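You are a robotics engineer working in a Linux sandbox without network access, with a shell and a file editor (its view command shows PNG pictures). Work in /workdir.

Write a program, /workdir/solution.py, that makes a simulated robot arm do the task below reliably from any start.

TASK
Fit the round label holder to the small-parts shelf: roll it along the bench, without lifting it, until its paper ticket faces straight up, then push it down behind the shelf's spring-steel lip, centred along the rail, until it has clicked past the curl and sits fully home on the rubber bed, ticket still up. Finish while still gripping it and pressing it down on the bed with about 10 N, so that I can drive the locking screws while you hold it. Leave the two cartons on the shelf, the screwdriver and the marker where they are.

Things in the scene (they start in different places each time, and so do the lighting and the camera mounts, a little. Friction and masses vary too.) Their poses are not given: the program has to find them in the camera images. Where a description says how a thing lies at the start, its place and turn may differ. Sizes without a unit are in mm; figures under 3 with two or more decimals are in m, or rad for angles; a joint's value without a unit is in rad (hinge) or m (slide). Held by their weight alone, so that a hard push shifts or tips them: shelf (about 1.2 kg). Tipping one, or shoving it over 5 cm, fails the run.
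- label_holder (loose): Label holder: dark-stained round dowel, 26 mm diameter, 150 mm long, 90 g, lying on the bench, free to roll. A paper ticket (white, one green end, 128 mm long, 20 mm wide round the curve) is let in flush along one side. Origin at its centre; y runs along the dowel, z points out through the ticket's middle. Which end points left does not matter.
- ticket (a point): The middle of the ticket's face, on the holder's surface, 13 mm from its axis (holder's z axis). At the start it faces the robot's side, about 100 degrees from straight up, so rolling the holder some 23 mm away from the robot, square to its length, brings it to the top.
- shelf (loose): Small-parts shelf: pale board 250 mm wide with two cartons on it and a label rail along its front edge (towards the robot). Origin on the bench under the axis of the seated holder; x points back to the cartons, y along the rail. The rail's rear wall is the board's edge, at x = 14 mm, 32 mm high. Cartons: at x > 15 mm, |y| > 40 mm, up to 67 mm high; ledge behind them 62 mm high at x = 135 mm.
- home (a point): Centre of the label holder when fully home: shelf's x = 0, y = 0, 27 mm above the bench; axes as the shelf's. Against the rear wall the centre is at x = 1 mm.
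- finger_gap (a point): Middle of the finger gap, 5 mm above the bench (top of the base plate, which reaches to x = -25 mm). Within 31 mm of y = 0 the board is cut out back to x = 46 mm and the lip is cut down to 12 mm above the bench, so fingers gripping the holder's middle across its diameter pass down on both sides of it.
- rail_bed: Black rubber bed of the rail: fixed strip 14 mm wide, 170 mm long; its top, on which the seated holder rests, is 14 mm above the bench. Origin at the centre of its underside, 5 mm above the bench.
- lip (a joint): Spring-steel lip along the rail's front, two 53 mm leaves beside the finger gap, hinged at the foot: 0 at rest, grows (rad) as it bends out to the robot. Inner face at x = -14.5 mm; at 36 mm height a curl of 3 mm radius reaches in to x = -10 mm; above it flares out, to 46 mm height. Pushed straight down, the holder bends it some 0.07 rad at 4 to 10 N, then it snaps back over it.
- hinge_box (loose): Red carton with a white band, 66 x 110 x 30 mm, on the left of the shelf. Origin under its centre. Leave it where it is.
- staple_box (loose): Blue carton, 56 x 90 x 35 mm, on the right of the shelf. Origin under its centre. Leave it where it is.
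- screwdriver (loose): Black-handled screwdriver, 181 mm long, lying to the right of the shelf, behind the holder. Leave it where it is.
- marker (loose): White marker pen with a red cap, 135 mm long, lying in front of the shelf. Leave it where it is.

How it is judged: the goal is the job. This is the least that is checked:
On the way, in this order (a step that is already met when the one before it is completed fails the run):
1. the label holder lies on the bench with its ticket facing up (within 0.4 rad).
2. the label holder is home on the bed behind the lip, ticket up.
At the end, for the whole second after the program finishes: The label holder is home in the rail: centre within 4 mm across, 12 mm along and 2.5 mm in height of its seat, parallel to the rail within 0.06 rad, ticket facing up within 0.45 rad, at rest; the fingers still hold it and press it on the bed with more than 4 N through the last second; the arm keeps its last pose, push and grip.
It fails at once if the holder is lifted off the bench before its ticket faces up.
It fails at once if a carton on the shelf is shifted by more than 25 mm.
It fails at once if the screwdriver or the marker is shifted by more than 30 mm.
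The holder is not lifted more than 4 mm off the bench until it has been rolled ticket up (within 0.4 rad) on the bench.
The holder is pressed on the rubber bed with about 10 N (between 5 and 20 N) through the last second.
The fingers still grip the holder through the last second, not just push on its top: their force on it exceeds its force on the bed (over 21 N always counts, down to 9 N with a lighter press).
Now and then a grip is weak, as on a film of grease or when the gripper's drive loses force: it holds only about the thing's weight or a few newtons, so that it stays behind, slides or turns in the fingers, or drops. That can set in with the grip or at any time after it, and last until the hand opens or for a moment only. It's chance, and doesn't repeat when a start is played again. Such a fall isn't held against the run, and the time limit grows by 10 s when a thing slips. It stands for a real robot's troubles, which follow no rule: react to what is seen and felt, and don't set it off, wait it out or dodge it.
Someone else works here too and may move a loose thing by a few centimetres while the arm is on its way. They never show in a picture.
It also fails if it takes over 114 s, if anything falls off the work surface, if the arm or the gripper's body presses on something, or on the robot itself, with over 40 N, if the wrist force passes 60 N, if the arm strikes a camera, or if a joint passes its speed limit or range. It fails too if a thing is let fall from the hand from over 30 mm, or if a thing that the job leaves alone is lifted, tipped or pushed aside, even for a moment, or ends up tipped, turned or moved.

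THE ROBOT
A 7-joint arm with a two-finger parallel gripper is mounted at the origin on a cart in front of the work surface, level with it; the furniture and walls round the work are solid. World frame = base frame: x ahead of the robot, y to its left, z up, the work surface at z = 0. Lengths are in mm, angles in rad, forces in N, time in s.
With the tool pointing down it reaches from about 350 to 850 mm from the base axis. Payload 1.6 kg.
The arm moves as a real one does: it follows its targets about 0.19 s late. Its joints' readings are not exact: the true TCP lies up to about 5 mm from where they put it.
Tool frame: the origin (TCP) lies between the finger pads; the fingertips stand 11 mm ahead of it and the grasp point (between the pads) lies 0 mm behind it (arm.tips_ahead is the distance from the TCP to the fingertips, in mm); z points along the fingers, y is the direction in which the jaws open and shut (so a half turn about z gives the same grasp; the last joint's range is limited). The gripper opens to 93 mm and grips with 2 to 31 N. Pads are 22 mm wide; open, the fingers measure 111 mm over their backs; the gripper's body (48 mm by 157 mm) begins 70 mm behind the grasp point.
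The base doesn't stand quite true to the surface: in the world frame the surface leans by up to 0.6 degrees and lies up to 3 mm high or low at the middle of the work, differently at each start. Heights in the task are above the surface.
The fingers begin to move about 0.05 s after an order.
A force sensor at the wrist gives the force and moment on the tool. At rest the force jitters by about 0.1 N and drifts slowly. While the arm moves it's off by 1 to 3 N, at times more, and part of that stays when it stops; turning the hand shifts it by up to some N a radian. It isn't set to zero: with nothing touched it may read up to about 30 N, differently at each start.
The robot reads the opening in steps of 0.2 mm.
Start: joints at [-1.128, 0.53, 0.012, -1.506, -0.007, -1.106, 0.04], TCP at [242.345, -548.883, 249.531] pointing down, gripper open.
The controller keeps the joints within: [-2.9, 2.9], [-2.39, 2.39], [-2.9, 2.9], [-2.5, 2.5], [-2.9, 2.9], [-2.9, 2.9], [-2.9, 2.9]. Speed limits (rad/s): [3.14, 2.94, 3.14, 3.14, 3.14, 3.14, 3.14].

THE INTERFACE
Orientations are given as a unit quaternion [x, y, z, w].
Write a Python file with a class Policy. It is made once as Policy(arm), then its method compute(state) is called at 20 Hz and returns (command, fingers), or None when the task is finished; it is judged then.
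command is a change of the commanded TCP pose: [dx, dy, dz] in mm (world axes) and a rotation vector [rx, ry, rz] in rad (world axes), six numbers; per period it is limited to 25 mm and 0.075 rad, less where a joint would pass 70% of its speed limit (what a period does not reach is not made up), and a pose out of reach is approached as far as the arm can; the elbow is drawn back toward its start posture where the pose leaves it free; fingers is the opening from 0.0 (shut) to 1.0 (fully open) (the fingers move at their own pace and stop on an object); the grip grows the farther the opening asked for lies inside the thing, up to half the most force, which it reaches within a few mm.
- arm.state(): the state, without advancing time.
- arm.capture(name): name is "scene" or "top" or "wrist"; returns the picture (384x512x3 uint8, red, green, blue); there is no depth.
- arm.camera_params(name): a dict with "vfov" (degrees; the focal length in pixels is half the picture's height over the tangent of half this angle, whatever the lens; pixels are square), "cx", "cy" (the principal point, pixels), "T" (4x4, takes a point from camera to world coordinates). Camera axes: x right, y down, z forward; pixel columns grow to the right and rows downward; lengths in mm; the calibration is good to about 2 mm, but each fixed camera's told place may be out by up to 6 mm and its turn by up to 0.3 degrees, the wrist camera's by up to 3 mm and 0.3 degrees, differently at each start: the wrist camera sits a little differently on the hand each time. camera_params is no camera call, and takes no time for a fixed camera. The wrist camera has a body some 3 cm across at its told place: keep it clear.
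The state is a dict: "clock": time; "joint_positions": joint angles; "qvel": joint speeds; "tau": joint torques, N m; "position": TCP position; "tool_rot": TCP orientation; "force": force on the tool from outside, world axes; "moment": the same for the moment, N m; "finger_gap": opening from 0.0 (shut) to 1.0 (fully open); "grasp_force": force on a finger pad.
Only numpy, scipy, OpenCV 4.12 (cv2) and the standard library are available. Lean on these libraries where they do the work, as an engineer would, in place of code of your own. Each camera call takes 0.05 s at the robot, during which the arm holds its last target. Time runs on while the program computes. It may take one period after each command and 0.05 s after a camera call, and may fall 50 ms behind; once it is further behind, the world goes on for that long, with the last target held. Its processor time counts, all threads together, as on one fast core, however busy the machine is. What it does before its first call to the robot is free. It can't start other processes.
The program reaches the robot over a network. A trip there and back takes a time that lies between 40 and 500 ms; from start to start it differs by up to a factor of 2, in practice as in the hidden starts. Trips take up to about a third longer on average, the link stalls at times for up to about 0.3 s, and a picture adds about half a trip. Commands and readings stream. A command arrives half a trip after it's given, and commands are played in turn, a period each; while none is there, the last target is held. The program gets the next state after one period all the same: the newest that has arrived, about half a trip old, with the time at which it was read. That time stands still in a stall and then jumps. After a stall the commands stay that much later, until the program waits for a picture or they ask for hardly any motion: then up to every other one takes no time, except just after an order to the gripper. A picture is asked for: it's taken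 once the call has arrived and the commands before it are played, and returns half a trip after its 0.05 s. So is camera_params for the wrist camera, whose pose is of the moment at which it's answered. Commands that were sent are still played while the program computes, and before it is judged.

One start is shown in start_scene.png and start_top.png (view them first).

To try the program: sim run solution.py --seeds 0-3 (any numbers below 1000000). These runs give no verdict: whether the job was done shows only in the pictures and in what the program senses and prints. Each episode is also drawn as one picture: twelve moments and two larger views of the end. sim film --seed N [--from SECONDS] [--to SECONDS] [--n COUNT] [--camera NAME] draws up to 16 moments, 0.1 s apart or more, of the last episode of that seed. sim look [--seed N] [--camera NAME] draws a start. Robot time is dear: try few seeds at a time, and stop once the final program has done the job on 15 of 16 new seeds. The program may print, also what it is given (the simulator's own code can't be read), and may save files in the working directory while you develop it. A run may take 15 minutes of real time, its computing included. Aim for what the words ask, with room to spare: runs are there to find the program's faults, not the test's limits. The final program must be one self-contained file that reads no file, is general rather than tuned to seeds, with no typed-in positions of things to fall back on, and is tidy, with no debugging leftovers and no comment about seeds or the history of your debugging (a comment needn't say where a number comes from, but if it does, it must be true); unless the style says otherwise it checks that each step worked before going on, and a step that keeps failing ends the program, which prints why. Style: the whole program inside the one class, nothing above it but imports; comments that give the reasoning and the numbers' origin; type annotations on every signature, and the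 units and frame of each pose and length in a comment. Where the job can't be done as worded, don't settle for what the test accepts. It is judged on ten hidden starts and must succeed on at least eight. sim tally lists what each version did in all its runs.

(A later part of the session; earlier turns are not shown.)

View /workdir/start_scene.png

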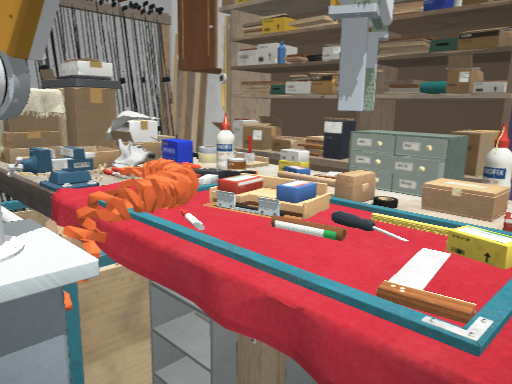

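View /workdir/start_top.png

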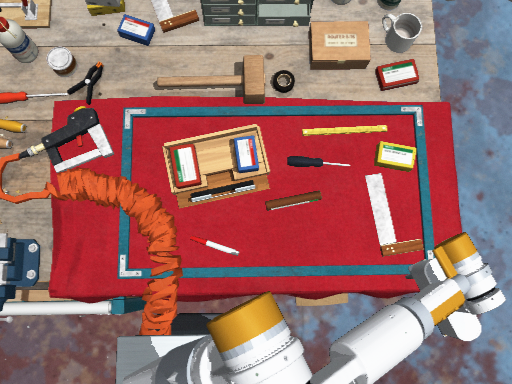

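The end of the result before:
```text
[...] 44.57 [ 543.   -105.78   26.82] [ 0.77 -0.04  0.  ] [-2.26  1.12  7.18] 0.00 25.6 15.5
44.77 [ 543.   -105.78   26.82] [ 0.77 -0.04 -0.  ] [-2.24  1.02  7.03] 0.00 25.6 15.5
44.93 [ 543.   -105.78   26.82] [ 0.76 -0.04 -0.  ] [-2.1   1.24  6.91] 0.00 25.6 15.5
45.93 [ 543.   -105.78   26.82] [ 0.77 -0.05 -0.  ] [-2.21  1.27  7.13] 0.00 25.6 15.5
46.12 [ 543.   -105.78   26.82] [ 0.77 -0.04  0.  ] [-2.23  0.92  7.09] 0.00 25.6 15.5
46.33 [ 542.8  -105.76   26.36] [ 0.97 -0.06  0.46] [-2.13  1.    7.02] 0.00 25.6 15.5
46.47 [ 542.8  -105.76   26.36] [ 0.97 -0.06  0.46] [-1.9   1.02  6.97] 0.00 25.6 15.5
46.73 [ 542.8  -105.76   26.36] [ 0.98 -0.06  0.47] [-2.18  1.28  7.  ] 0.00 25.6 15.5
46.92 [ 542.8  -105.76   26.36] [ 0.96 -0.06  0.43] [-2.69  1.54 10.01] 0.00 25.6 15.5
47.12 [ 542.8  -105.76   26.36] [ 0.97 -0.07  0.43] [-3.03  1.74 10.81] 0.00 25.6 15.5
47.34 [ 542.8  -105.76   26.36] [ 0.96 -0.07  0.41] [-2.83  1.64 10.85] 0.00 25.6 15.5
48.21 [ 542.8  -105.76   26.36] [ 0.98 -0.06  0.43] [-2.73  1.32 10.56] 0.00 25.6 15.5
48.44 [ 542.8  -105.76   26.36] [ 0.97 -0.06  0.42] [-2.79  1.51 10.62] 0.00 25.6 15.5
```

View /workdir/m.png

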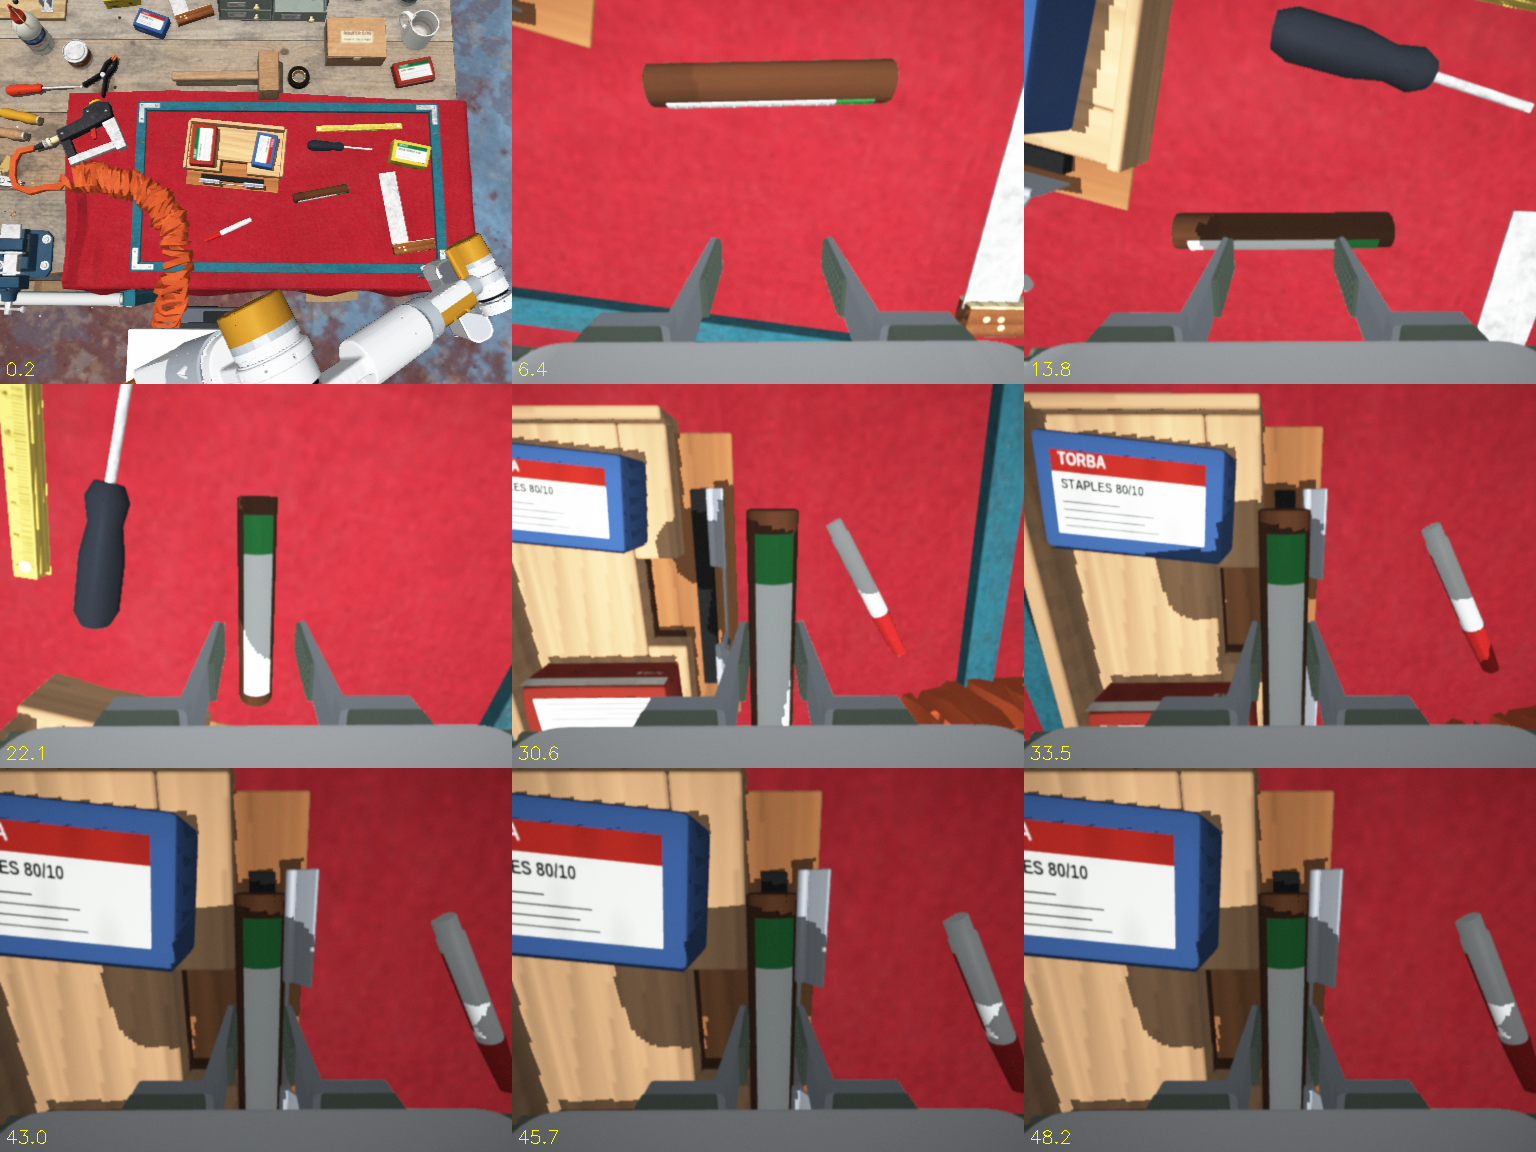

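```bash
cd /workdir; cat > off.py <<'E'
import numpy as np,pickle,cv2
from types import SimpleNamespace
from solution import Policy
np.set_printoptions(precision=3,suppress=True,linewidth=170)
class A:
    tips_ahead=11.0
    def __init__(s,p): s.p=p
    def state(s): return s.p[3]
    def camera_params(s,n): return s.p[2]
    def capture(s,n): return s.p[1]
E
cat > t3.py <<'E'
from off import *
pics=[p for p in pickle.load(open('d/p1.pkl','rb'))[1] if p[0] in('h100','h55b','up')]
told=Policy(A(pics[0])).mount
pics+=pickle.load(open('d/r876881068.pkl','rb'))[1][1:4]
for p in pics:
    s=Policy(A(p)); s.mount=told; v=s._wrist_view()
    print(p[0],p[3]['finger_gap']*93,p[3]['joint_positions'],p[3]['qvel'])
    for off in (0,.8):
        edges=[];tip=11
        for side in(-1,1):
            y=side*(s.state["finger_gap"]*46.5+off)
            edges += [([-7, y, tip], [7, y, tip], [0, -side, 0], s.DULL, s.VIVID),([10, y + side*.5, tip], [10, y + 2.5 * side, tip], [1, 0, 0], s.DULL, s.VIVID)]
        print('  ',off,*s._fit(SimpleNamespace(**{**vars(v),'pose':s.mount}),edges,np.zeros(6),[3,3,9,1e-4,1e-4,1e-4],10))
    g=s._search(v,s.HOLDER_PLAN,np.array([510,-340,13]),90,0,np.pi/2)
    print('   holder',s._fit_holder(v,g,[9,9,3,.2,.002]))
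E
python3 t3.py
```

```text
h100 93.09178287921047 [-0.583  0.716  0.041 -1.617 -0.038 -0.809  0.865] [-0.    -0.001 -0.002  0.002  0.002 -0.001 -0.001]
   0 [-1.555  0.415 -3.907 -0.     0.    -0.   ] [1. 1. 1. 1.]
   0.8 [-2.779  0.451 -1.389 -0.     0.    -0.   ] [1. 1. 1. 1.]
   holder [ 503.585 -341.373   12.611    0.191    0.      -1.592]
h55b 55.81197167989702 [-0.431  0.838 -0.211 -1.567  0.226 -0.762  2.223] [-0.001 -0.     0.004  0.    -0.002  0.     0.002]
   0 [-0.999  0.486 -4.147 -0.     0.    -0.   ] [1. 1. 1. 1.]
   0.8 [-3.069  0.547  0.122 -0.     0.    -0.   ] [1. 1. 1. 1.]
   holder [ 506.659 -342.283   11.788    0.19     0.      -1.692]
up 55.81197167989702 [-0.551  0.793 -0.01  -1.624  0.01  -0.726  2.396] [ 0.001 -0.002 -0.001 -0.001  0.     0.001  0.004]
   0 [-0.92   0.485 -4.225 -0.     0.    -0.   ] [1. 1. 1. 1.]
   0.8 [-2.992  0.54   0.027 -0.     0.    -0.   ] [1. 1. 1. 1.]
   holder [ 506.76  -342.242   12.173    0.189    0.      -1.662]
6.4 59.9062862046771 [-0.743  0.683  0.083 -1.858 -0.091 -0.603 -0.774] [ 0.004  0.003 -0.004 -0.     0.011  0.001 -0.01 ]
   0 [-1.291  0.466 -4.351 -0.     0.    -0.   ] [1. 1. 1. 1.]
   0.8 [-3.186  0.544 -0.459 -0.     0.    -0.   ] [1. 1. 1. 1.]
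   holder [ 502.88  -343.606   12.019    0.19     0.      -1.647]
13.8 59.9062862046771 [-0.557  0.795  0.01  -1.617 -0.01  -0.729 -0.732] [ 0.005  0.002  0.001 -0.002 -0.001  0.003 -0.003]
   0 [-0.885  0.45  -4.5   -0.     0.     0.   ] [0.6 1.  0.6 1. ]
   0.8 [-2.789  0.498 -0.585 -0.     0.    -0.   ] [0.6 1.  0.6 1. ]
   holder [ 513.028 -341.165   12.489    0.198    0.      -0.797]
22.1 42.02059643853251 [-0.411  0.857 -0.219 -1.531  0.237 -0.779  0.647] [-0.012 -0.007  0.021 -0.009 -0.026  0.007  0.02 ]
   0 [-1.446  0.439 -4.025 -0.     0.    -0.   ] [1. 1. 1. 1.]
   0.8 [-4.092  0.498  1.38  -0.     0.    -0.   ] [1. 1. 1. 1.]
   holder [ 527.017 -342.744   12.626    0.187    0.001   -0.07 ]
```

```bash
cd /workdir; f=d/r876881068.pkl; python3 lg.py $f 14.5 27 3
```

```text
14.52 [ 509.16 -341.47   35.24] [ 5.37  0.57 17.61] [0. 0. 0.] 0.65 59.9 0.0
14.71 [ 509.16 -341.47   35.24] [ 5.17  0.41 14.91] [ 0.35 -0.1   0.18] 0.65 59.9 0.0
14.88 [ 509.16 -341.47   35.24] [1.1  0.71 8.31] [ 0.07 -0.35 -0.29] 0.65 59.9 0.0
15.03 [ 509.16 -341.47   35.24] [0.46 0.05 4.1 ] [ 0.01 -0.29 -0.04] 0.65 59.9 0.0
15.14 [ 509.16 -341.47   35.24] [0.07 0.15 1.15] [-0.24  0.05 -0.09] 0.65 59.9 0.0
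15.27 [ 509.16 -341.47   35.24] [0.   0.01 0.38] [-0.11  0.35  2.07] 0.65 59.9 1.0
15.46 [ 509.16 -341.47   35.24] [ 0.04 -0.31  0.4 ] [0.04 0.56 2.01] 0.65 59.9 0.9
15.62 [ 509.16 -341.47   35.24] [-0.15 -0.46  0.29] [0.03 0.46 2.52] 0.65 59.9 1.2
15.78 [ 509.16 -341.47   35.14] [-0.26 -0.44  0.26] [0.04 0.39 2.92] 0.65 59.9 1.5
15.93 [ 509.16 -341.47   34.84] [-0.22 -0.33  0.51] [0.03 0.04 3.32] 0.65 59.9 1.6
16.02 [ 509.16 -341.47   34.54] [-0.23 -0.29  0.79] [ 0.01 -0.41  3.5 ] 0.65 59.9 1.7
16.23 [ 509.16 -341.47   34.24] [-0.25 -0.2   1.03] [ 0.07 -0.69  3.68] 0.65 59.9 1.9
16.38 [ 509.24 -341.46   34.68] [-0.25 -0.17  0.53] [-0.25 -0.91  4.02] 0.65 59.9 2.1
16.52 [ 510.31 -341.24   34.68] [-1.16 -0.38  0.4 ] [-0.26 -0.48  5.39] 0.65 59.9 2.6
16.65 [ 512.54 -340.79   34.68] [-3.33 -0.85  0.28] [-0.38 -0.46  6.06] 0.65 59.9 3.0
16.81 [ 515.64 -340.17   34.68] [-6.37 -1.49  0.19] [-0.69 -0.02  7.18] 0.65 59.9 3.6
16.98 [ 519.19 -339.46   34.68] [-9.75 -2.16  0.25] [-0.54 -0.24  6.36] 0.65 59.9 3.2
17.12 [ 522.75 -338.75   34.68] [-12.02  -2.71   0.61] [-0.35  0.57  7.69] 0.65 59.9 3.7
17.25 [ 525.84 -338.13   34.68] [-13.66  -3.04   0.61] [-0.75  0.51  7.94] 0.65 59.9 4.0
17.42 [ 528.07 -337.68   34.68] [-13.47  -3.01   0.62] [-0.57  0.4   7.96] 0.65 59.9 4.2
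17.58 [ 529.14 -337.47   34.68] [-11.58  -2.65   0.67] [-0.58  0.73  8.25] 0.65 59.9 4.3
17.70 [ 529.22 -337.45   34.68] [-9.12 -2.18  0.71] [-0.79  0.96  8.83] 0.65 59.9 4.5
17.88 [ 529.22 -337.45   34.68] [-5.29 -1.49  0.77] [-0.45  1.14  9.23] 0.65 59.9 4.7
18.02 [ 529.22 -337.45   34.68] [-2.6  -0.95  0.8 ] [-0.73  1.06  9.72] 0.65 59.9 5.0
18.18 [ 529.22 -337.45   34.96] [-0.63 -0.55  0.56] [-0.18  1.    9.79] 0.65 59.9 5.1
18.32 [ 529.22 -337.45   35.65] [ 0.12 -0.39 -0.13] [-0.26  0.87 10.07] 0.65 59.9 5.1
18.48 [ 529.22 -337.45   36.48] [ 0.27 -0.37 -0.92] [-0.44  0.76  9.61] 0.65 59.9 4.9
18.62 [ 529.22 -337.45   37.06] [ 0.26 -0.37 -1.51] [-0.41  0.85  9.73] 0.65 59.9 4.8
18.78 [ 529.21 -337.46   37.21] [ 0.27 -0.35 -1.63] [-0.18  0.73  9.12] 0.45 59.9 4.6
18.88 [ 529.11 -337.48   37.54] [ 0.35 -0.32 -1.95] [0.17 0.36 8.6 ] 0.45 59.9 4.3
19.07 [ 528.88 -337.52   38.26] [ 0.4  -0.24 -2.48] [ 0.26 -0.68  5.18] 0.45 59.9 2.6
19.23 [ 528.55 -337.59   39.33] [ 0.62 -0.09 -3.25] [ 0.32 -0.9   2.44] 0.45 59.9 1.1
19.35 [ 528.12 -337.67   40.69] [ 1.09  0.49 -4.36] [ 0.15 -0.05  0.02] 0.45 46.8 0.1
19.52 [ 527.63 -337.77   42.28] [ 1.23  1.27 -5.65] [ 0.28 -0.21 -0.11] 0.45 42.0 0.0
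19.67 [ 527.08 -337.88   44.01] [ 1.66  0.58 -5.83] [ 0.06  0.38 -0.33] 0.45 42.0 0.0
19.82 [ 526.52 -337.99   45.81] [ 2.14  0.6  -6.42] [0.13 0.06 0.16] 0.45 42.0 0.0
19.94 [ 525.97 -338.1    47.58] [ 2.3   0.69 -7.32] [ 0.37  0.45 -0.18] 0.45 42.0 0.0
20.12 [ 525.46 -338.21   49.22] [ 2.25  0.66 -7.3 ] [ 1.07  0.77 -0.06] 0.45 42.0 0.0
20.27 [ 525.01 -338.3    50.67] [ 2.18  0.62 -7.22] [ 1.41  0.86 -0.02] 0.45 42.0 0.0
20.43 [ 524.64 -338.37   51.84] [ 1.99  0.64 -6.53] [1.82 1.71 0.04] 0.45 42.0 0.0
20.57 [ 524.38 -338.42   52.68] [ 1.75  0.53 -5.82] [ 2.32  1.74 -0.16] 0.45 42.0 0.0
20.72 [ 524.23 -338.45   53.15] [ 1.36  0.45 -4.61] [ 2.7   1.59 -0.55] 0.45 42.0 0.0
20.86 [ 524.2  -338.46   53.24] [ 1.01  0.39 -3.32] [3.37 1.53 0.03] 0.45 42.0 0.0
20.99 [ 524.2  -338.46   53.24] [ 0.68  0.32 -2.12] [3.47 1.42 0.01] 0.45 42.0 0.0
21.13 [ 524.2  -338.46   53.24] [ 0.35  0.21 -1.08] [ 4.02  2.08 -0.04] 0.45 42.0 0.0
21.32 [ 524.2  -338.46   53.24] [ 0.05  0.21 -0.45] [ 4.27  1.6  -0.22] 0.45 42.0 0.0
22.38 [ 524.52 -338.8    52.48] [-0.33  0.28  0.74] [ 4.52  1.81 -0.08] 0.45 42.0 0.0
22.55 [ 526.87 -342.53   43.63] [-2.63  4.09  9.54] [ 4.3   1.68 -0.3 ] 0.45 42.0 0.0
22.68 [ 527.73 -343.9    40.12] [-3.49  5.44 13.12] [ 4.36  1.44 -0.13] 0.45 42.0 0.0
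22.86 [ 527.73 -343.9    36.15] [-3.49  5.44 17.1 ] [ 4.53  1.79 -0.15] 0.45 42.0 0.0
23.00 [ 527.73 -343.9    28.73] [-3.14  4.82 23.92] [4.16 1.56 0.3 ] 0.45 42.0 0.0
23.13 [ 527.73 -343.9    20.35] [-2.    2.97 27.09] [4.47 1.75 0.28] 0.45 42.0 0.0
23.27 [ 527.73 -343.9    13.84] [-1.13  0.96 27.09] [ 4.21  1.67 -0.29] 0.45 42.0 0.0
23.43 [ 527.73 -343.9    11.4 ] [ 0.47 -0.39 26.59] [4.43 1.65 0.46] 0.45 42.0 0.0
23.60 [ 527.73 -343.9    11.4 ] [ 0.55 -0.32 19.89] [4.67 1.59 0.13] 0.45 42.0 0.0
23.73 [ 527.73 -343.9    11.4 ] [ 0.06 -0.04 12.23] [4.24 1.45 0.11] 0.45 42.0 0.0
23.86 [ 527.73 -343.9    11.4 ] [-0.19  0.05  5.92] [ 4.5   1.67 -0.1 ] 0.45 42.0 0.0
24.06 [ 527.73 -343.9    11.4 ] [-0.22  0.03  0.82] [ 4.31  1.59 -0.38] 0.45 42.0 0.0
24.06 [ 527.73 -343.9    11.4 ] [-0.22  0.03  0.82] [ 4.31  1.59 -0.38] 0.45 42.0 0.0
24.32 [ 527.73 -343.9    11.4 ] [-0.2   0.01 -0.38] [4.5  1.51 0.19] 0.45 42.0 0.0
24.47 [ 527.73 -343.9    11.4 ] [-0.04 -0.01 -0.11] [4.36 1.47 0.14] 0.45 42.0 0.0
24.64 [ 527.73 -343.9    11.4 ] [-0.05 -0.13 -0.03] [ 4.37  1.58 -0.04] 0.00 42.0 0.0
24.80 [ 527.73 -343.9    11.4 ] [-0.07 -0.01 -0.17] [4.34 1.9  0.11] 0.00 42.0 0.0
24.96 [ 527.73 -343.9    11.4 ] [-0.02  0.   -0.09] [ 4.1   1.65 -0.02] 0.00 42.0 0.0
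25.03 [ 527.73 -343.9    11.4 ] [-0.04 -0.04 -0.07] [4.35 1.73 0.08] 0.00 42.0 0.0
25.25 [ 527.73 -343.9    11.4 ] [-0.05 -0.06 -0.08] [ 4.38  1.47 -0.02] 0.00 42.0 0.0
25.38 [ 527.73 -343.9    11.4 ] [-0.06 -0.05 -0.1 ] [4.35 1.56 0.08] 0.00 35.6 0.0
25.53 [ 527.73 -343.9    11.4 ] [-0.05 -0.05 -0.09] [4.17 1.65 0.17] 0.00 25.6 15.5
25.69 [ 527.73 -343.9    11.4 ] [-0.07 -0.05 -0.11] [4.26 1.6  0.13] 0.00 25.6 15.5
25.86 [ 527.73 -343.9    17.36] [-0.07 -0.06 -6.05] [4.19 1.67 0.07] 0.00 25.6 15.5
26.01 [ 527.73 -343.9    33.46] [ -0.07  -0.05 -22.15] [ 4.29  1.43 -0.05] 0.00 25.6 15.5
26.15 [ 527.73 -343.9    54.87] [ -0.07  -0.06 -43.57] [4.18 1.4  0.01] 0.00 25.6 15.5
26.27 [ 527.73 -343.9    75.18] [ -0.06  -0.07 -63.88] [4.14 1.33 0.01] 0.00 25.6 15.5
26.46 [ 527.73 -343.9    88.31] [ -0.07  -0.03 -77.01] [ 4.28  1.54 -0.53] 0.00 25.6 15.5
26.60 [ 527.66 -343.44   91.  ] [ -0.25  -0.18 -78.1 ] [ 4.02  1.58 -1.23] 0.00 25.6 15.5
26.73 [ 526.58 -336.55   91.  ] [  0.3   -6.84 -69.99] [ 4.22  1.17 -1.54] 0.00 25.6 15.5
26.91 [ 524.28 -321.86   91.  ] [  2.92 -21.8  -48.96] [ 4.18  2.18 -1.54] 0.00 25.6 15.5
26.92 [ 520.91 -300.36   91.  ] [  6.36 -43.34 -47.78] [ 4.32  1.94 -1.43] 0.00 25.6 15.5
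```

```bash
cd /workdir; cat > ed.py <<'E'
def edit(pairs):
    s=open('/workdir/solution.py').read()
    for a,b in pairs:
        if isinstance(a,tuple):
            i=s.index(a[0]); j=s.index(a[1],i); s=s[:i]+b+s[j:]
        else:
            assert a in s,a; s=s.replace(a,b)
    open('/workdir/solution.py','w').write(s)
    open('/workdir/dbg.py','w').write(s+open('/workdir/wrap.txt').read())
E
python3 - <<'E'
from ed import edit
edit([
("    # Measured by pressing on the holder: 16 N for 2.7 mm of command.\n    STIFFNESS = 6.0 ","    # Force per mm of command: measured 6 through the holder on the bench, 8.5 on the bed.\n    STIFFNESS = 8.5 "),
("    sag = 0.0\n\n",""),(" - self.sag",""),
("DULL, VIVID = range(7)","DARK, DULL, VIVID = range(8)"),
("wood | paper, sat < 115, sat >= 115])","wood | paper, wood | black,\n                            sat < 115, sat >= 115])"),
("(val > 85)","(val >= 65)"),
("self.PAPER, self.WOOD","self.PAPER, self.DARK"),
("tip, edges = self.arm.tips_ahead, []","# In the pictures the 22 mm wide pads end 4 mm short of where the tips touch.\n        tip, edges = self.arm.tips_ahead - 4, []"),
("# Each pad's tip, mm in the tool frame; in the pictures it is about 20 wide.","# The end of each pad and the corner nearest the camera, mm in the tool frame."),
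("([10, y + side, tip], [10, y + 3 * side, tip]","([11, y + side, tip], [11, y + 3 * side, tip]"),
(("        if not (yield from self._touch(8.0, 5.0)):","    def _grip("),'''        if (yield from self._touch(7.0, 4.0)):
            yield from self._move(self._shifted(2 * run * frame[:3, 0]), 25)
            # Stop, then unload slowly, so that it isn't left rolling.
            yield from self._wait(0.3)
            yield from self._move(self._shifted([0, 0, 2.5]), 6)
            self.holder[:3] += run * frame[:3, 0]
            self.holder[5] = (self.holder[5] + turn + np.pi) % (2 * np.pi) - np.pi
        # The arm lags, so get well clear before the hand turns or the jaws move.
        yield from self._move(self._shifted([0, 0, 15]), 60)
        yield from self._wait(0.2)

'''),
(("        yield from self._wait(1.2)  # the link","    def _recover("),'''        short = 0  # trims running that left the push well short
        for _ in range(8):
            # The force takes about a second to follow; the picture waits out the link.
            yield from self._wait(0.8)
            seen = self._find_in_rail(self._wrist_view())
            # 5.8 mm is half way from home to lying on the curl.
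            if seen is None or seen[2] - self.shelf[2] > self.HOME_Z + 5.8 or abs(seen[5]) > 0.3:
                raise self.StepFailed("the holder is not seen home with its ticket up")
            yield from self._wait(0.3)
            before = self._force() - self.tare
            yield from self._wait(0.5)
            force = self._force() - self.tare
            short = short + 1 if force[2] < 0.7 * self.PRESS else 0
            sunk = self._height(self._tool()) < self.HOME_Z - 5
            if short > 2 or sunk or not self._is_firm(self.state):
                raise self.StepFailed("the grip gives way under the push")
            if abs(force[2] - self.PRESS) < 1.2 and abs(self._load() - before[2]) < 1.0:
                print(f"Holder home, ticket {seen[5]:+.2f} rad from up, held down with {force[2]:.1f} N.")
                return
            # Give way sideways too, so that the bed takes the push and not the wall.
            step = across * np.clip(force @ across / self.STIFFNESS, -0.4, 0.4)
            step[2] = (force[2] - self.PRESS) / self.STIFFNESS
            yield from self._move(self._shifted(step), 6)
        raise self.StepFailed("the push does not settle at 10 N")

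'''),
("best, place = 0.7, None","best, place = 0.55, None"),
])
E
sim run dbg.py --seeds 1-4
```

```text
seed 1: ran (49.68 s, 1.36 s of it while the program computed)
  peaks (forces smoothed over 0.04 s; joint_speed as a share of its limit): {'wrist_N': 13.25, 'joint_speed': 0.3}
  printed:
    d/r878032455.pkl
    5.6   _calibrate [-0.525 -2.292 -0.642 -0.     0.    -0.   ] d [-0.5 -2.3 -0.6] [1. 1. 0. 1.]
    5.6   _fit_holder [ 441.81  -278.898   10.469   -0.358    0.      -0.   ] d [ 1.5  0.1 -2.5] [1. 1. 1. 1.]
    5.6   ticket -1.67
    10.0 touch True load 2.3 dz 0.36
    15.1   _calibrate [-1.351 -2.484  0.052 -0.     0.     0.   ] d [-1.4 -2.5  0.1] [0.8 1.  0.8 1. ]
    15.1   _fit_holder [ 451.47  -284.82    11.036   -0.358    0.       0.   ] d [-0.5  0.9  0.6] [0.8 1.  1.  1. ]
    15.1   ticket -0.92
    19.1 touch True load 3.0 dz -0.37
    25.5   _fit_holder [ 463.808 -288.97     9.98    -0.358    0.001    0.   ] d [-1.8 -3.  -1.1] [1. 1. 1. 1.]
    25.5   ticket -0.01
    32.8   _fit_holder [ 484.28  -126.562   87.289   -0.04    -0.018    0.   ] d [ 0.2  0.  -0.7] [0.8 0.7 1.  0. ]
    32.8   ticket -0.01
    32.8   search [ 545.309 -137.995   13.      -0.04     0.       0.   ] 0.6999046206474304
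    32.8   _fit_shelf [ 546.521 -139.232   -3.654   -0.042    0.      -0.   ] d [ 1.2 -1.2 -3.7] [1.  1.  0.  0.  0.  0.8 0.8 0.8]
    35.6   _fit_shelf [ 545.25  -139.081   -3.654   -0.042    0.      -0.   ] d [-1.3  0.2  0. ] [1. 1. 0. 0.]
    43.1 touch True load 4.0 dz -0.97
    43.9 press [-4.772  1.525 13.214] at [ 0.599 -0.086 25.927] grip 15.5
    44.6   ticket 0.00
    44.6   _find_in_rail [ 545.505 -140.162   27.88    -0.042    0.       0.008] d [-0.  -1.1  4.5] [0.9 1.  0.9 0. ]
    46.4 press [-3.982  1.157 11.147] at [ 0.601 -0.077 25.953] grip 15.5
    47.1   ticket 0.01
    47.1   _find_in_rail [ 545.505 -140.157   27.84    -0.042    0.       0.011] d [-0.  -1.1  4.5] [0.9 1.  0.9 0. ]
    Holder home, ticket +0.01 rad from up, held down with 11.0 N.
seed 2: stopped at 114.01 s: out of time (114.01 s, 2.08 s of it while the program computed)
  peaks (forces smoothed over 0.04 s; joint_speed as a share of its limit): {'wrist_N': 7.99, 'joint_speed': 0.31}; upsets: ['label_holder was moved 19 mm at 3.7 s']
  printed:
    d/r878031848.pkl
    6.2   _calibrate [-2.948 -0.023  1.066 -0.     0.     0.   ] d [-2.9 -0.   1.1] [1. 1. 1. 1.]
    6.2   _fit_holder [ 477.666 -417.227    7.916   -0.028    0.      -0.   ] d [ 1.  -2.3 -5.1] [1. 1. 1. 1.]
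    6.2   ticket -1.67
    11.0 touch True load 2.4 dz -0.17
    16.1   _fit_holder [ 487.301 -416.432    7.836   -0.02     0.       0.   ] d [-1.2 -1.9 -0.1] [0.8 1.  1.  1. ]
    16.1   ticket -0.81
    20.1 touch True load 1.6 dz -0.16
    26.7   _fit_holder [ 499.229 -416.964    7.632   -0.033    0.001   -0.   ] d [ 1.4 -3.3 -0.2] [1. 1. 1. 1.]
    26.7   ticket -0.10
    35.4   _fit_holder [ 458.18  -132.974   84.057   -0.043   -0.067    0.   ] d [ 0.4  0.5 -3.8] [0.8 0.8 1.  0. ]
    35.4   ticket -0.07
    35.4   search [ 512.678 -138.917   13.      -0.04     0.       0.   ] 0.6764953136444092
    35.4   _fit_shelf [ 512.182 -137.98    -3.757   -0.074    0.001   -0.   ] d [-0.5  0.9 -3.8] [0.  0.3 0.  0.  1.  1.  1.  0.6]
    Attempt 1 failed at 35 s: the wrist camera cannot place the shelf.
    45.0 touch False load 0.1 dz -21.02
    48.0   _fit_holder [ 499.372 -416.597    7.453   -0.031    0.001   -0.   ] d [ 0.1 -5.6 -0.2] [1. 1. 1. 1.]
    48.0   ticket -0.07
    56.0   _fit_holder [ 458.047 -133.478   83.06    -0.046   -0.084   -0.   ] d [ 0.5  0.1 -5. ] [0.7 0.8 1.  0. ]
    56.0   ticket -0.08
    Attempt 2 failed at 56 s: the holder has slid or turned in the fingers.
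    65.7 touch False load 1.2 dz -20.97
    68.6   _fit_holder [ 499.73  -416.912    7.903   -0.032    0.001   -0.   ] d [ 0.4 -3.3  0.5] [1. 1. 1. 1.]
    68.6   ticket -0.07
    76.6   _fit_holder [ 458.049 -132.971   82.646   -0.046   -0.086   -0.   ] d [ 0.5  0.7 -5.4] [0.7 0.8 1.  0. ]
    76.6   ticket -0.08
    Attempt 3 failed at 77 s: the holder has slid or turned in the fingers.
    86.3 touch False load 0.8 dz -20.99
    89.3   _fit_holder [ 500.242 -416.494    7.347   -0.036    0.001   -0.   ] d [ 0.5 -2.6 -0.6] [1. 1. 1. 1.]
    89.3   ticket -0.07
    97.3   _fit_holder [ 457.904 -133.692   84.531   -0.043   -0.057    0.   ] d [ 0.4 -0.1 -3.6] [0.7 0.8 1.  0. ]
    97.3   ticket -0.07
    97.3   search [ 512.678 -138.917   13.      -0.04     0.       0.   ] 0.6764050126075745
    97.3   _fit_shelf [ 512.067 -137.983   -3.472   -0.074    0.001   -0.   ] d [-0.6  0.9 -3.5] [0.  0.3 0.  0.  1.  1.  1.  0.6]
    Attempt 4 failed at 97 s: the wrist camera cannot place the shelf.
    107.1 touch False load 1.4 dz -20.98
    109.9   _fit_holder [ 500.815 -416.734    7.394   -0.039    0.001   -0.   ] d [ 0.6 -3.2  0. ] [1. 1. 1. 1.]
    109.9   ticket -0.06
seed 3: ran (60.23 s, 1.63 s of it while the program computed)
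  peaks (forces smoothed over 0.04 s; joint_speed as a share of its limit): {'wrist_N': 14.03, 'joint_speed': 0.3}; upsets: ['label_holder was moved 25 mm at 3.3 s']
  printed:
    d/r878031878.pkl
    6.3   _calibrate [-0.323 -0.414 -0.783 -0.     0.    -0.   ] d [-0.3 -0.4 -0.8] [1. 1. 1. 1.]
    6.3   _fit_holder [ 466.22  -296.354    7.669    0.525   -0.      -0.   ] d [ 2.4 -1.  -5.3] [1. 1. 1. 1.]
    6.3   ticket -1.67
    8.6   _fit_holder [ 466.311 -296.493    7.009    0.526    0.       0.   ] d [ 0.1 -0.1 -0.7] [1. 1. 1. 1.]
    8.6   ticket -1.65
    12.9 touch True load 2.3 dz 0.04
    17.5   _fit_holder [ 474.606 -290.852    7.332    0.531   -0.       0.   ] d [-1.   0.3  0.3] [0.8 1.  1.  1. ]
    17.5   ticket -0.85
    21.3 touch True load 2.3 dz -0.28
    27.4   _fit_holder [ 485.178 -284.817    6.92     0.521    0.       0.   ] d [ 1.  -2.6 -0.4] [1. 1. 1. 1.]
    27.4   ticket -0.05
    33.6   _fit_holder [ 472.451 -156.665   87.871    0.144   -0.01    -0.   ] d [ 0.1 -0.3 -0. ] [0.7 0.6 1.  0. ]
    33.6   ticket -0.06
    33.6   search [ 529.828 -145.353   13.       0.14     0.       0.   ] 0.7260130643844604
    33.6   _fit_shelf [ 529.759 -143.518   -4.825    0.128    0.001   -0.   ] d [-0.1  1.8 -4.8] [1.  1.  0.  0.  0.8 1.  1.  0.7]
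    36.2   _fit_shelf [ 528.775 -143.489   -4.825    0.129    0.001   -0.   ] d [-1.  0.  0.] [1. 1. 0. 0.]
    43.3 touch True load 4.3 dz -0.54
    44.1 press [-7.518  1.962 12.298] at [-0.443 -0.082 26.372] grip 15.5
    44.7   ticket -0.14
    44.7   _find_in_rail [ 529.232 -144.695   27.905    0.127    0.      -0.157] d [ 0.2 -1.2  5.7] [0.9 1.  0.8 0. ]
    46.4 press [-5.621  1.069  8.409] at [-0.445 -0.07  26.41 ] grip 15.5
    47.0   ticket -0.14
    47.0   _find_in_rail [ 529.235 -144.716   27.998    0.127    0.      -0.156] d [ 0.2 -1.3  5.8] [0.9 1.  0.8 0. ]
    47.0   ticket -0.42
    47.0   _find_in_rail [ 531.886 -145.74    39.997    0.127    0.      -0.443] d [ 0.3 -2.6  6.2] [0.8 1.  0.8 0. ]
    Attempt 1 failed at 47 s: the holder is not seen home with its ticket up.
    49.8   ticket -0.14
    49.8   _find_in_rail [ 529.163 -144.285   25.923    0.127   -0.      -0.136] d [ 0.1 -0.8  3.7] [0.9 1.  1.  1. ]
    54.1 touch True load 6.4 dz 3.58
    54.9 press [-5.212  0.248  8.345] at [ 0.188 -0.363 30.571] grip 15.5
    55.4   ticket 0.04
    55.4   _find_in_rail [ 529.146 -144.012   26.325    0.126    0.       0.062] d [ 0.1 -0.6  4.2] [0.9 1.  0.9 0. ]
    57.2 press [-5.12   0.536  8.87 ] at [ 0.174 -0.354 30.56 ] grip 15.5
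    57.8   ticket 0.04
    57.8   _find_in_rail [ 529.148 -144.032   26.335    0.126    0.       0.059] d [ 0.1 -0.6  4.2] [0.9 1.  0.9 0. ]
    Holder home, ticket +0.06 rad from up, held down with 9.0 N.
seed 4: ran (105.81 s, 1.95 s of it while the program computed)
  peaks (forces smoothed over 0.04 s; joint_speed as a share of its limit): {'wrist_N': 9.83, 'joint_speed': 0.3}
  printed:
    d/r878031897.pkl
    5.5   _calibrate [-0.236 -0.414  3.012 -0.     0.     0.   ] d [-0.2 -0.4  3. ] [1. 1. 1. 1.]
    5.5   _fit_holder [ 399.084 -377.198   14.327   -0.055    0.      -0.   ] d [-1.2 -0.1  1.3] [1. 1. 1. 1.]
    5.5   ticket -1.67
    9.8 touch True load 2.4 dz -0.17
    14.5   _fit_holder [ 408.635 -377.223   14.371   -0.054    0.      -0.   ] d [-1.3  0.6  0. ] [0.8 1.  1.  1. ]
    14.5   ticket -0.83
    18.2 touch True load 2.5 dz -0.45
    24.2   _fit_holder [ 420.234 -378.242   14.802   -0.058    0.001    0.   ] d [ 0.8 -0.4  0.4] [1. 1. 1. 1.]
    24.2   ticket -0.08
    31.5   _fit_holder [484.093 -88.637  82.519  -0.105  -0.104  -0.   ] d [ 0.6  0.7 -5.3] [0.7 0.7 1.  0. ]
    31.5   ticket -0.08
    Attempt 1 failed at 31 s: the holder has slid or turned in the fingers.
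    40.9 touch False load -0.0 dz -20.99
    43.4   _fit_holder [ 420.552 -378.228   14.741   -0.057    0.       0.   ] d [ 0.3  0.  -0.1] [1. 1. 1. 1.]
    43.4   ticket -0.08
    50.2   _fit_holder [484.566 -88.151  82.483  -0.104  -0.1    -0.   ] d [ 0.6  0.6 -5.3] [0.7 0.7 1.  0. ]
    50.2   ticket -0.09
    Attempt 2 failed at 50 s: the holder has slid or turned in the fingers.
    59.8 touch False load -0.0 dz -20.85
    62.1   _fit_holder [ 420.574 -378.59    14.502   -0.058    0.       0.   ] d [ 0.  -0.4 -0.2] [1. 1. 1. 1.]
    62.1   ticket -0.06
    69.2   _fit_holder [484.551 -88.635  77.619  -0.105  -0.122  -0.   ] d [  0.6   0.3 -10.2] [0.8 0.7 1.  0. ]
    69.2   ticket -0.09
    Attempt 3 failed at 69 s: the holder has slid or turned in the fingers.
    76.1 touch True load 4.0 dz -16.78
    78.5   _fit_holder [ 420.752 -379.525   14.912   -0.058    0.001    0.   ] d [ 0.2 -0.9  0.4] [1. 1. 1. 1.]
    78.5   ticket -0.09
    85.4   _fit_holder [484.532 -88.25   82.476  -0.104  -0.1    -0.   ] d [ 0.6  0.7 -5.4] [0.7 0.7 1.  0. ]
    85.4   ticket -0.09
    Attempt 4 failed at 85 s: the holder has slid or turned in the fingers.
    94.9 touch False load 0.0 dz -20.88
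    97.3   _fit_holder [ 420.767 -379.88    14.633   -0.059    0.       0.   ] d [ 0.  -0.4 -0.3] [1. 1. 1. 1.]
    97.3   ticket -0.06
    104.3   _fit_holder [484.636 -88.316  81.808  -0.105  -0.113  -0.   ] d [ 0.6  0.6 -6.1] [0.7 0.7 1.  0. ]
    104.3   ticket -0.07
    Attempt 5 failed at 104 s: the holder has slid or turned in the fingers.
    Stopping: the holder is not fitted, for the reasons above.
seed 1 drawn, picture: /workdir/pics/film_8_1.png
seed 2 drawn, picture: /workdir/pics/film_8_2.png
seed 3 drawn, picture: /workdir/pics/film_8_3.png
seed 4 drawn, picture: /workdir/pics/film_8_4.png
4 run
```

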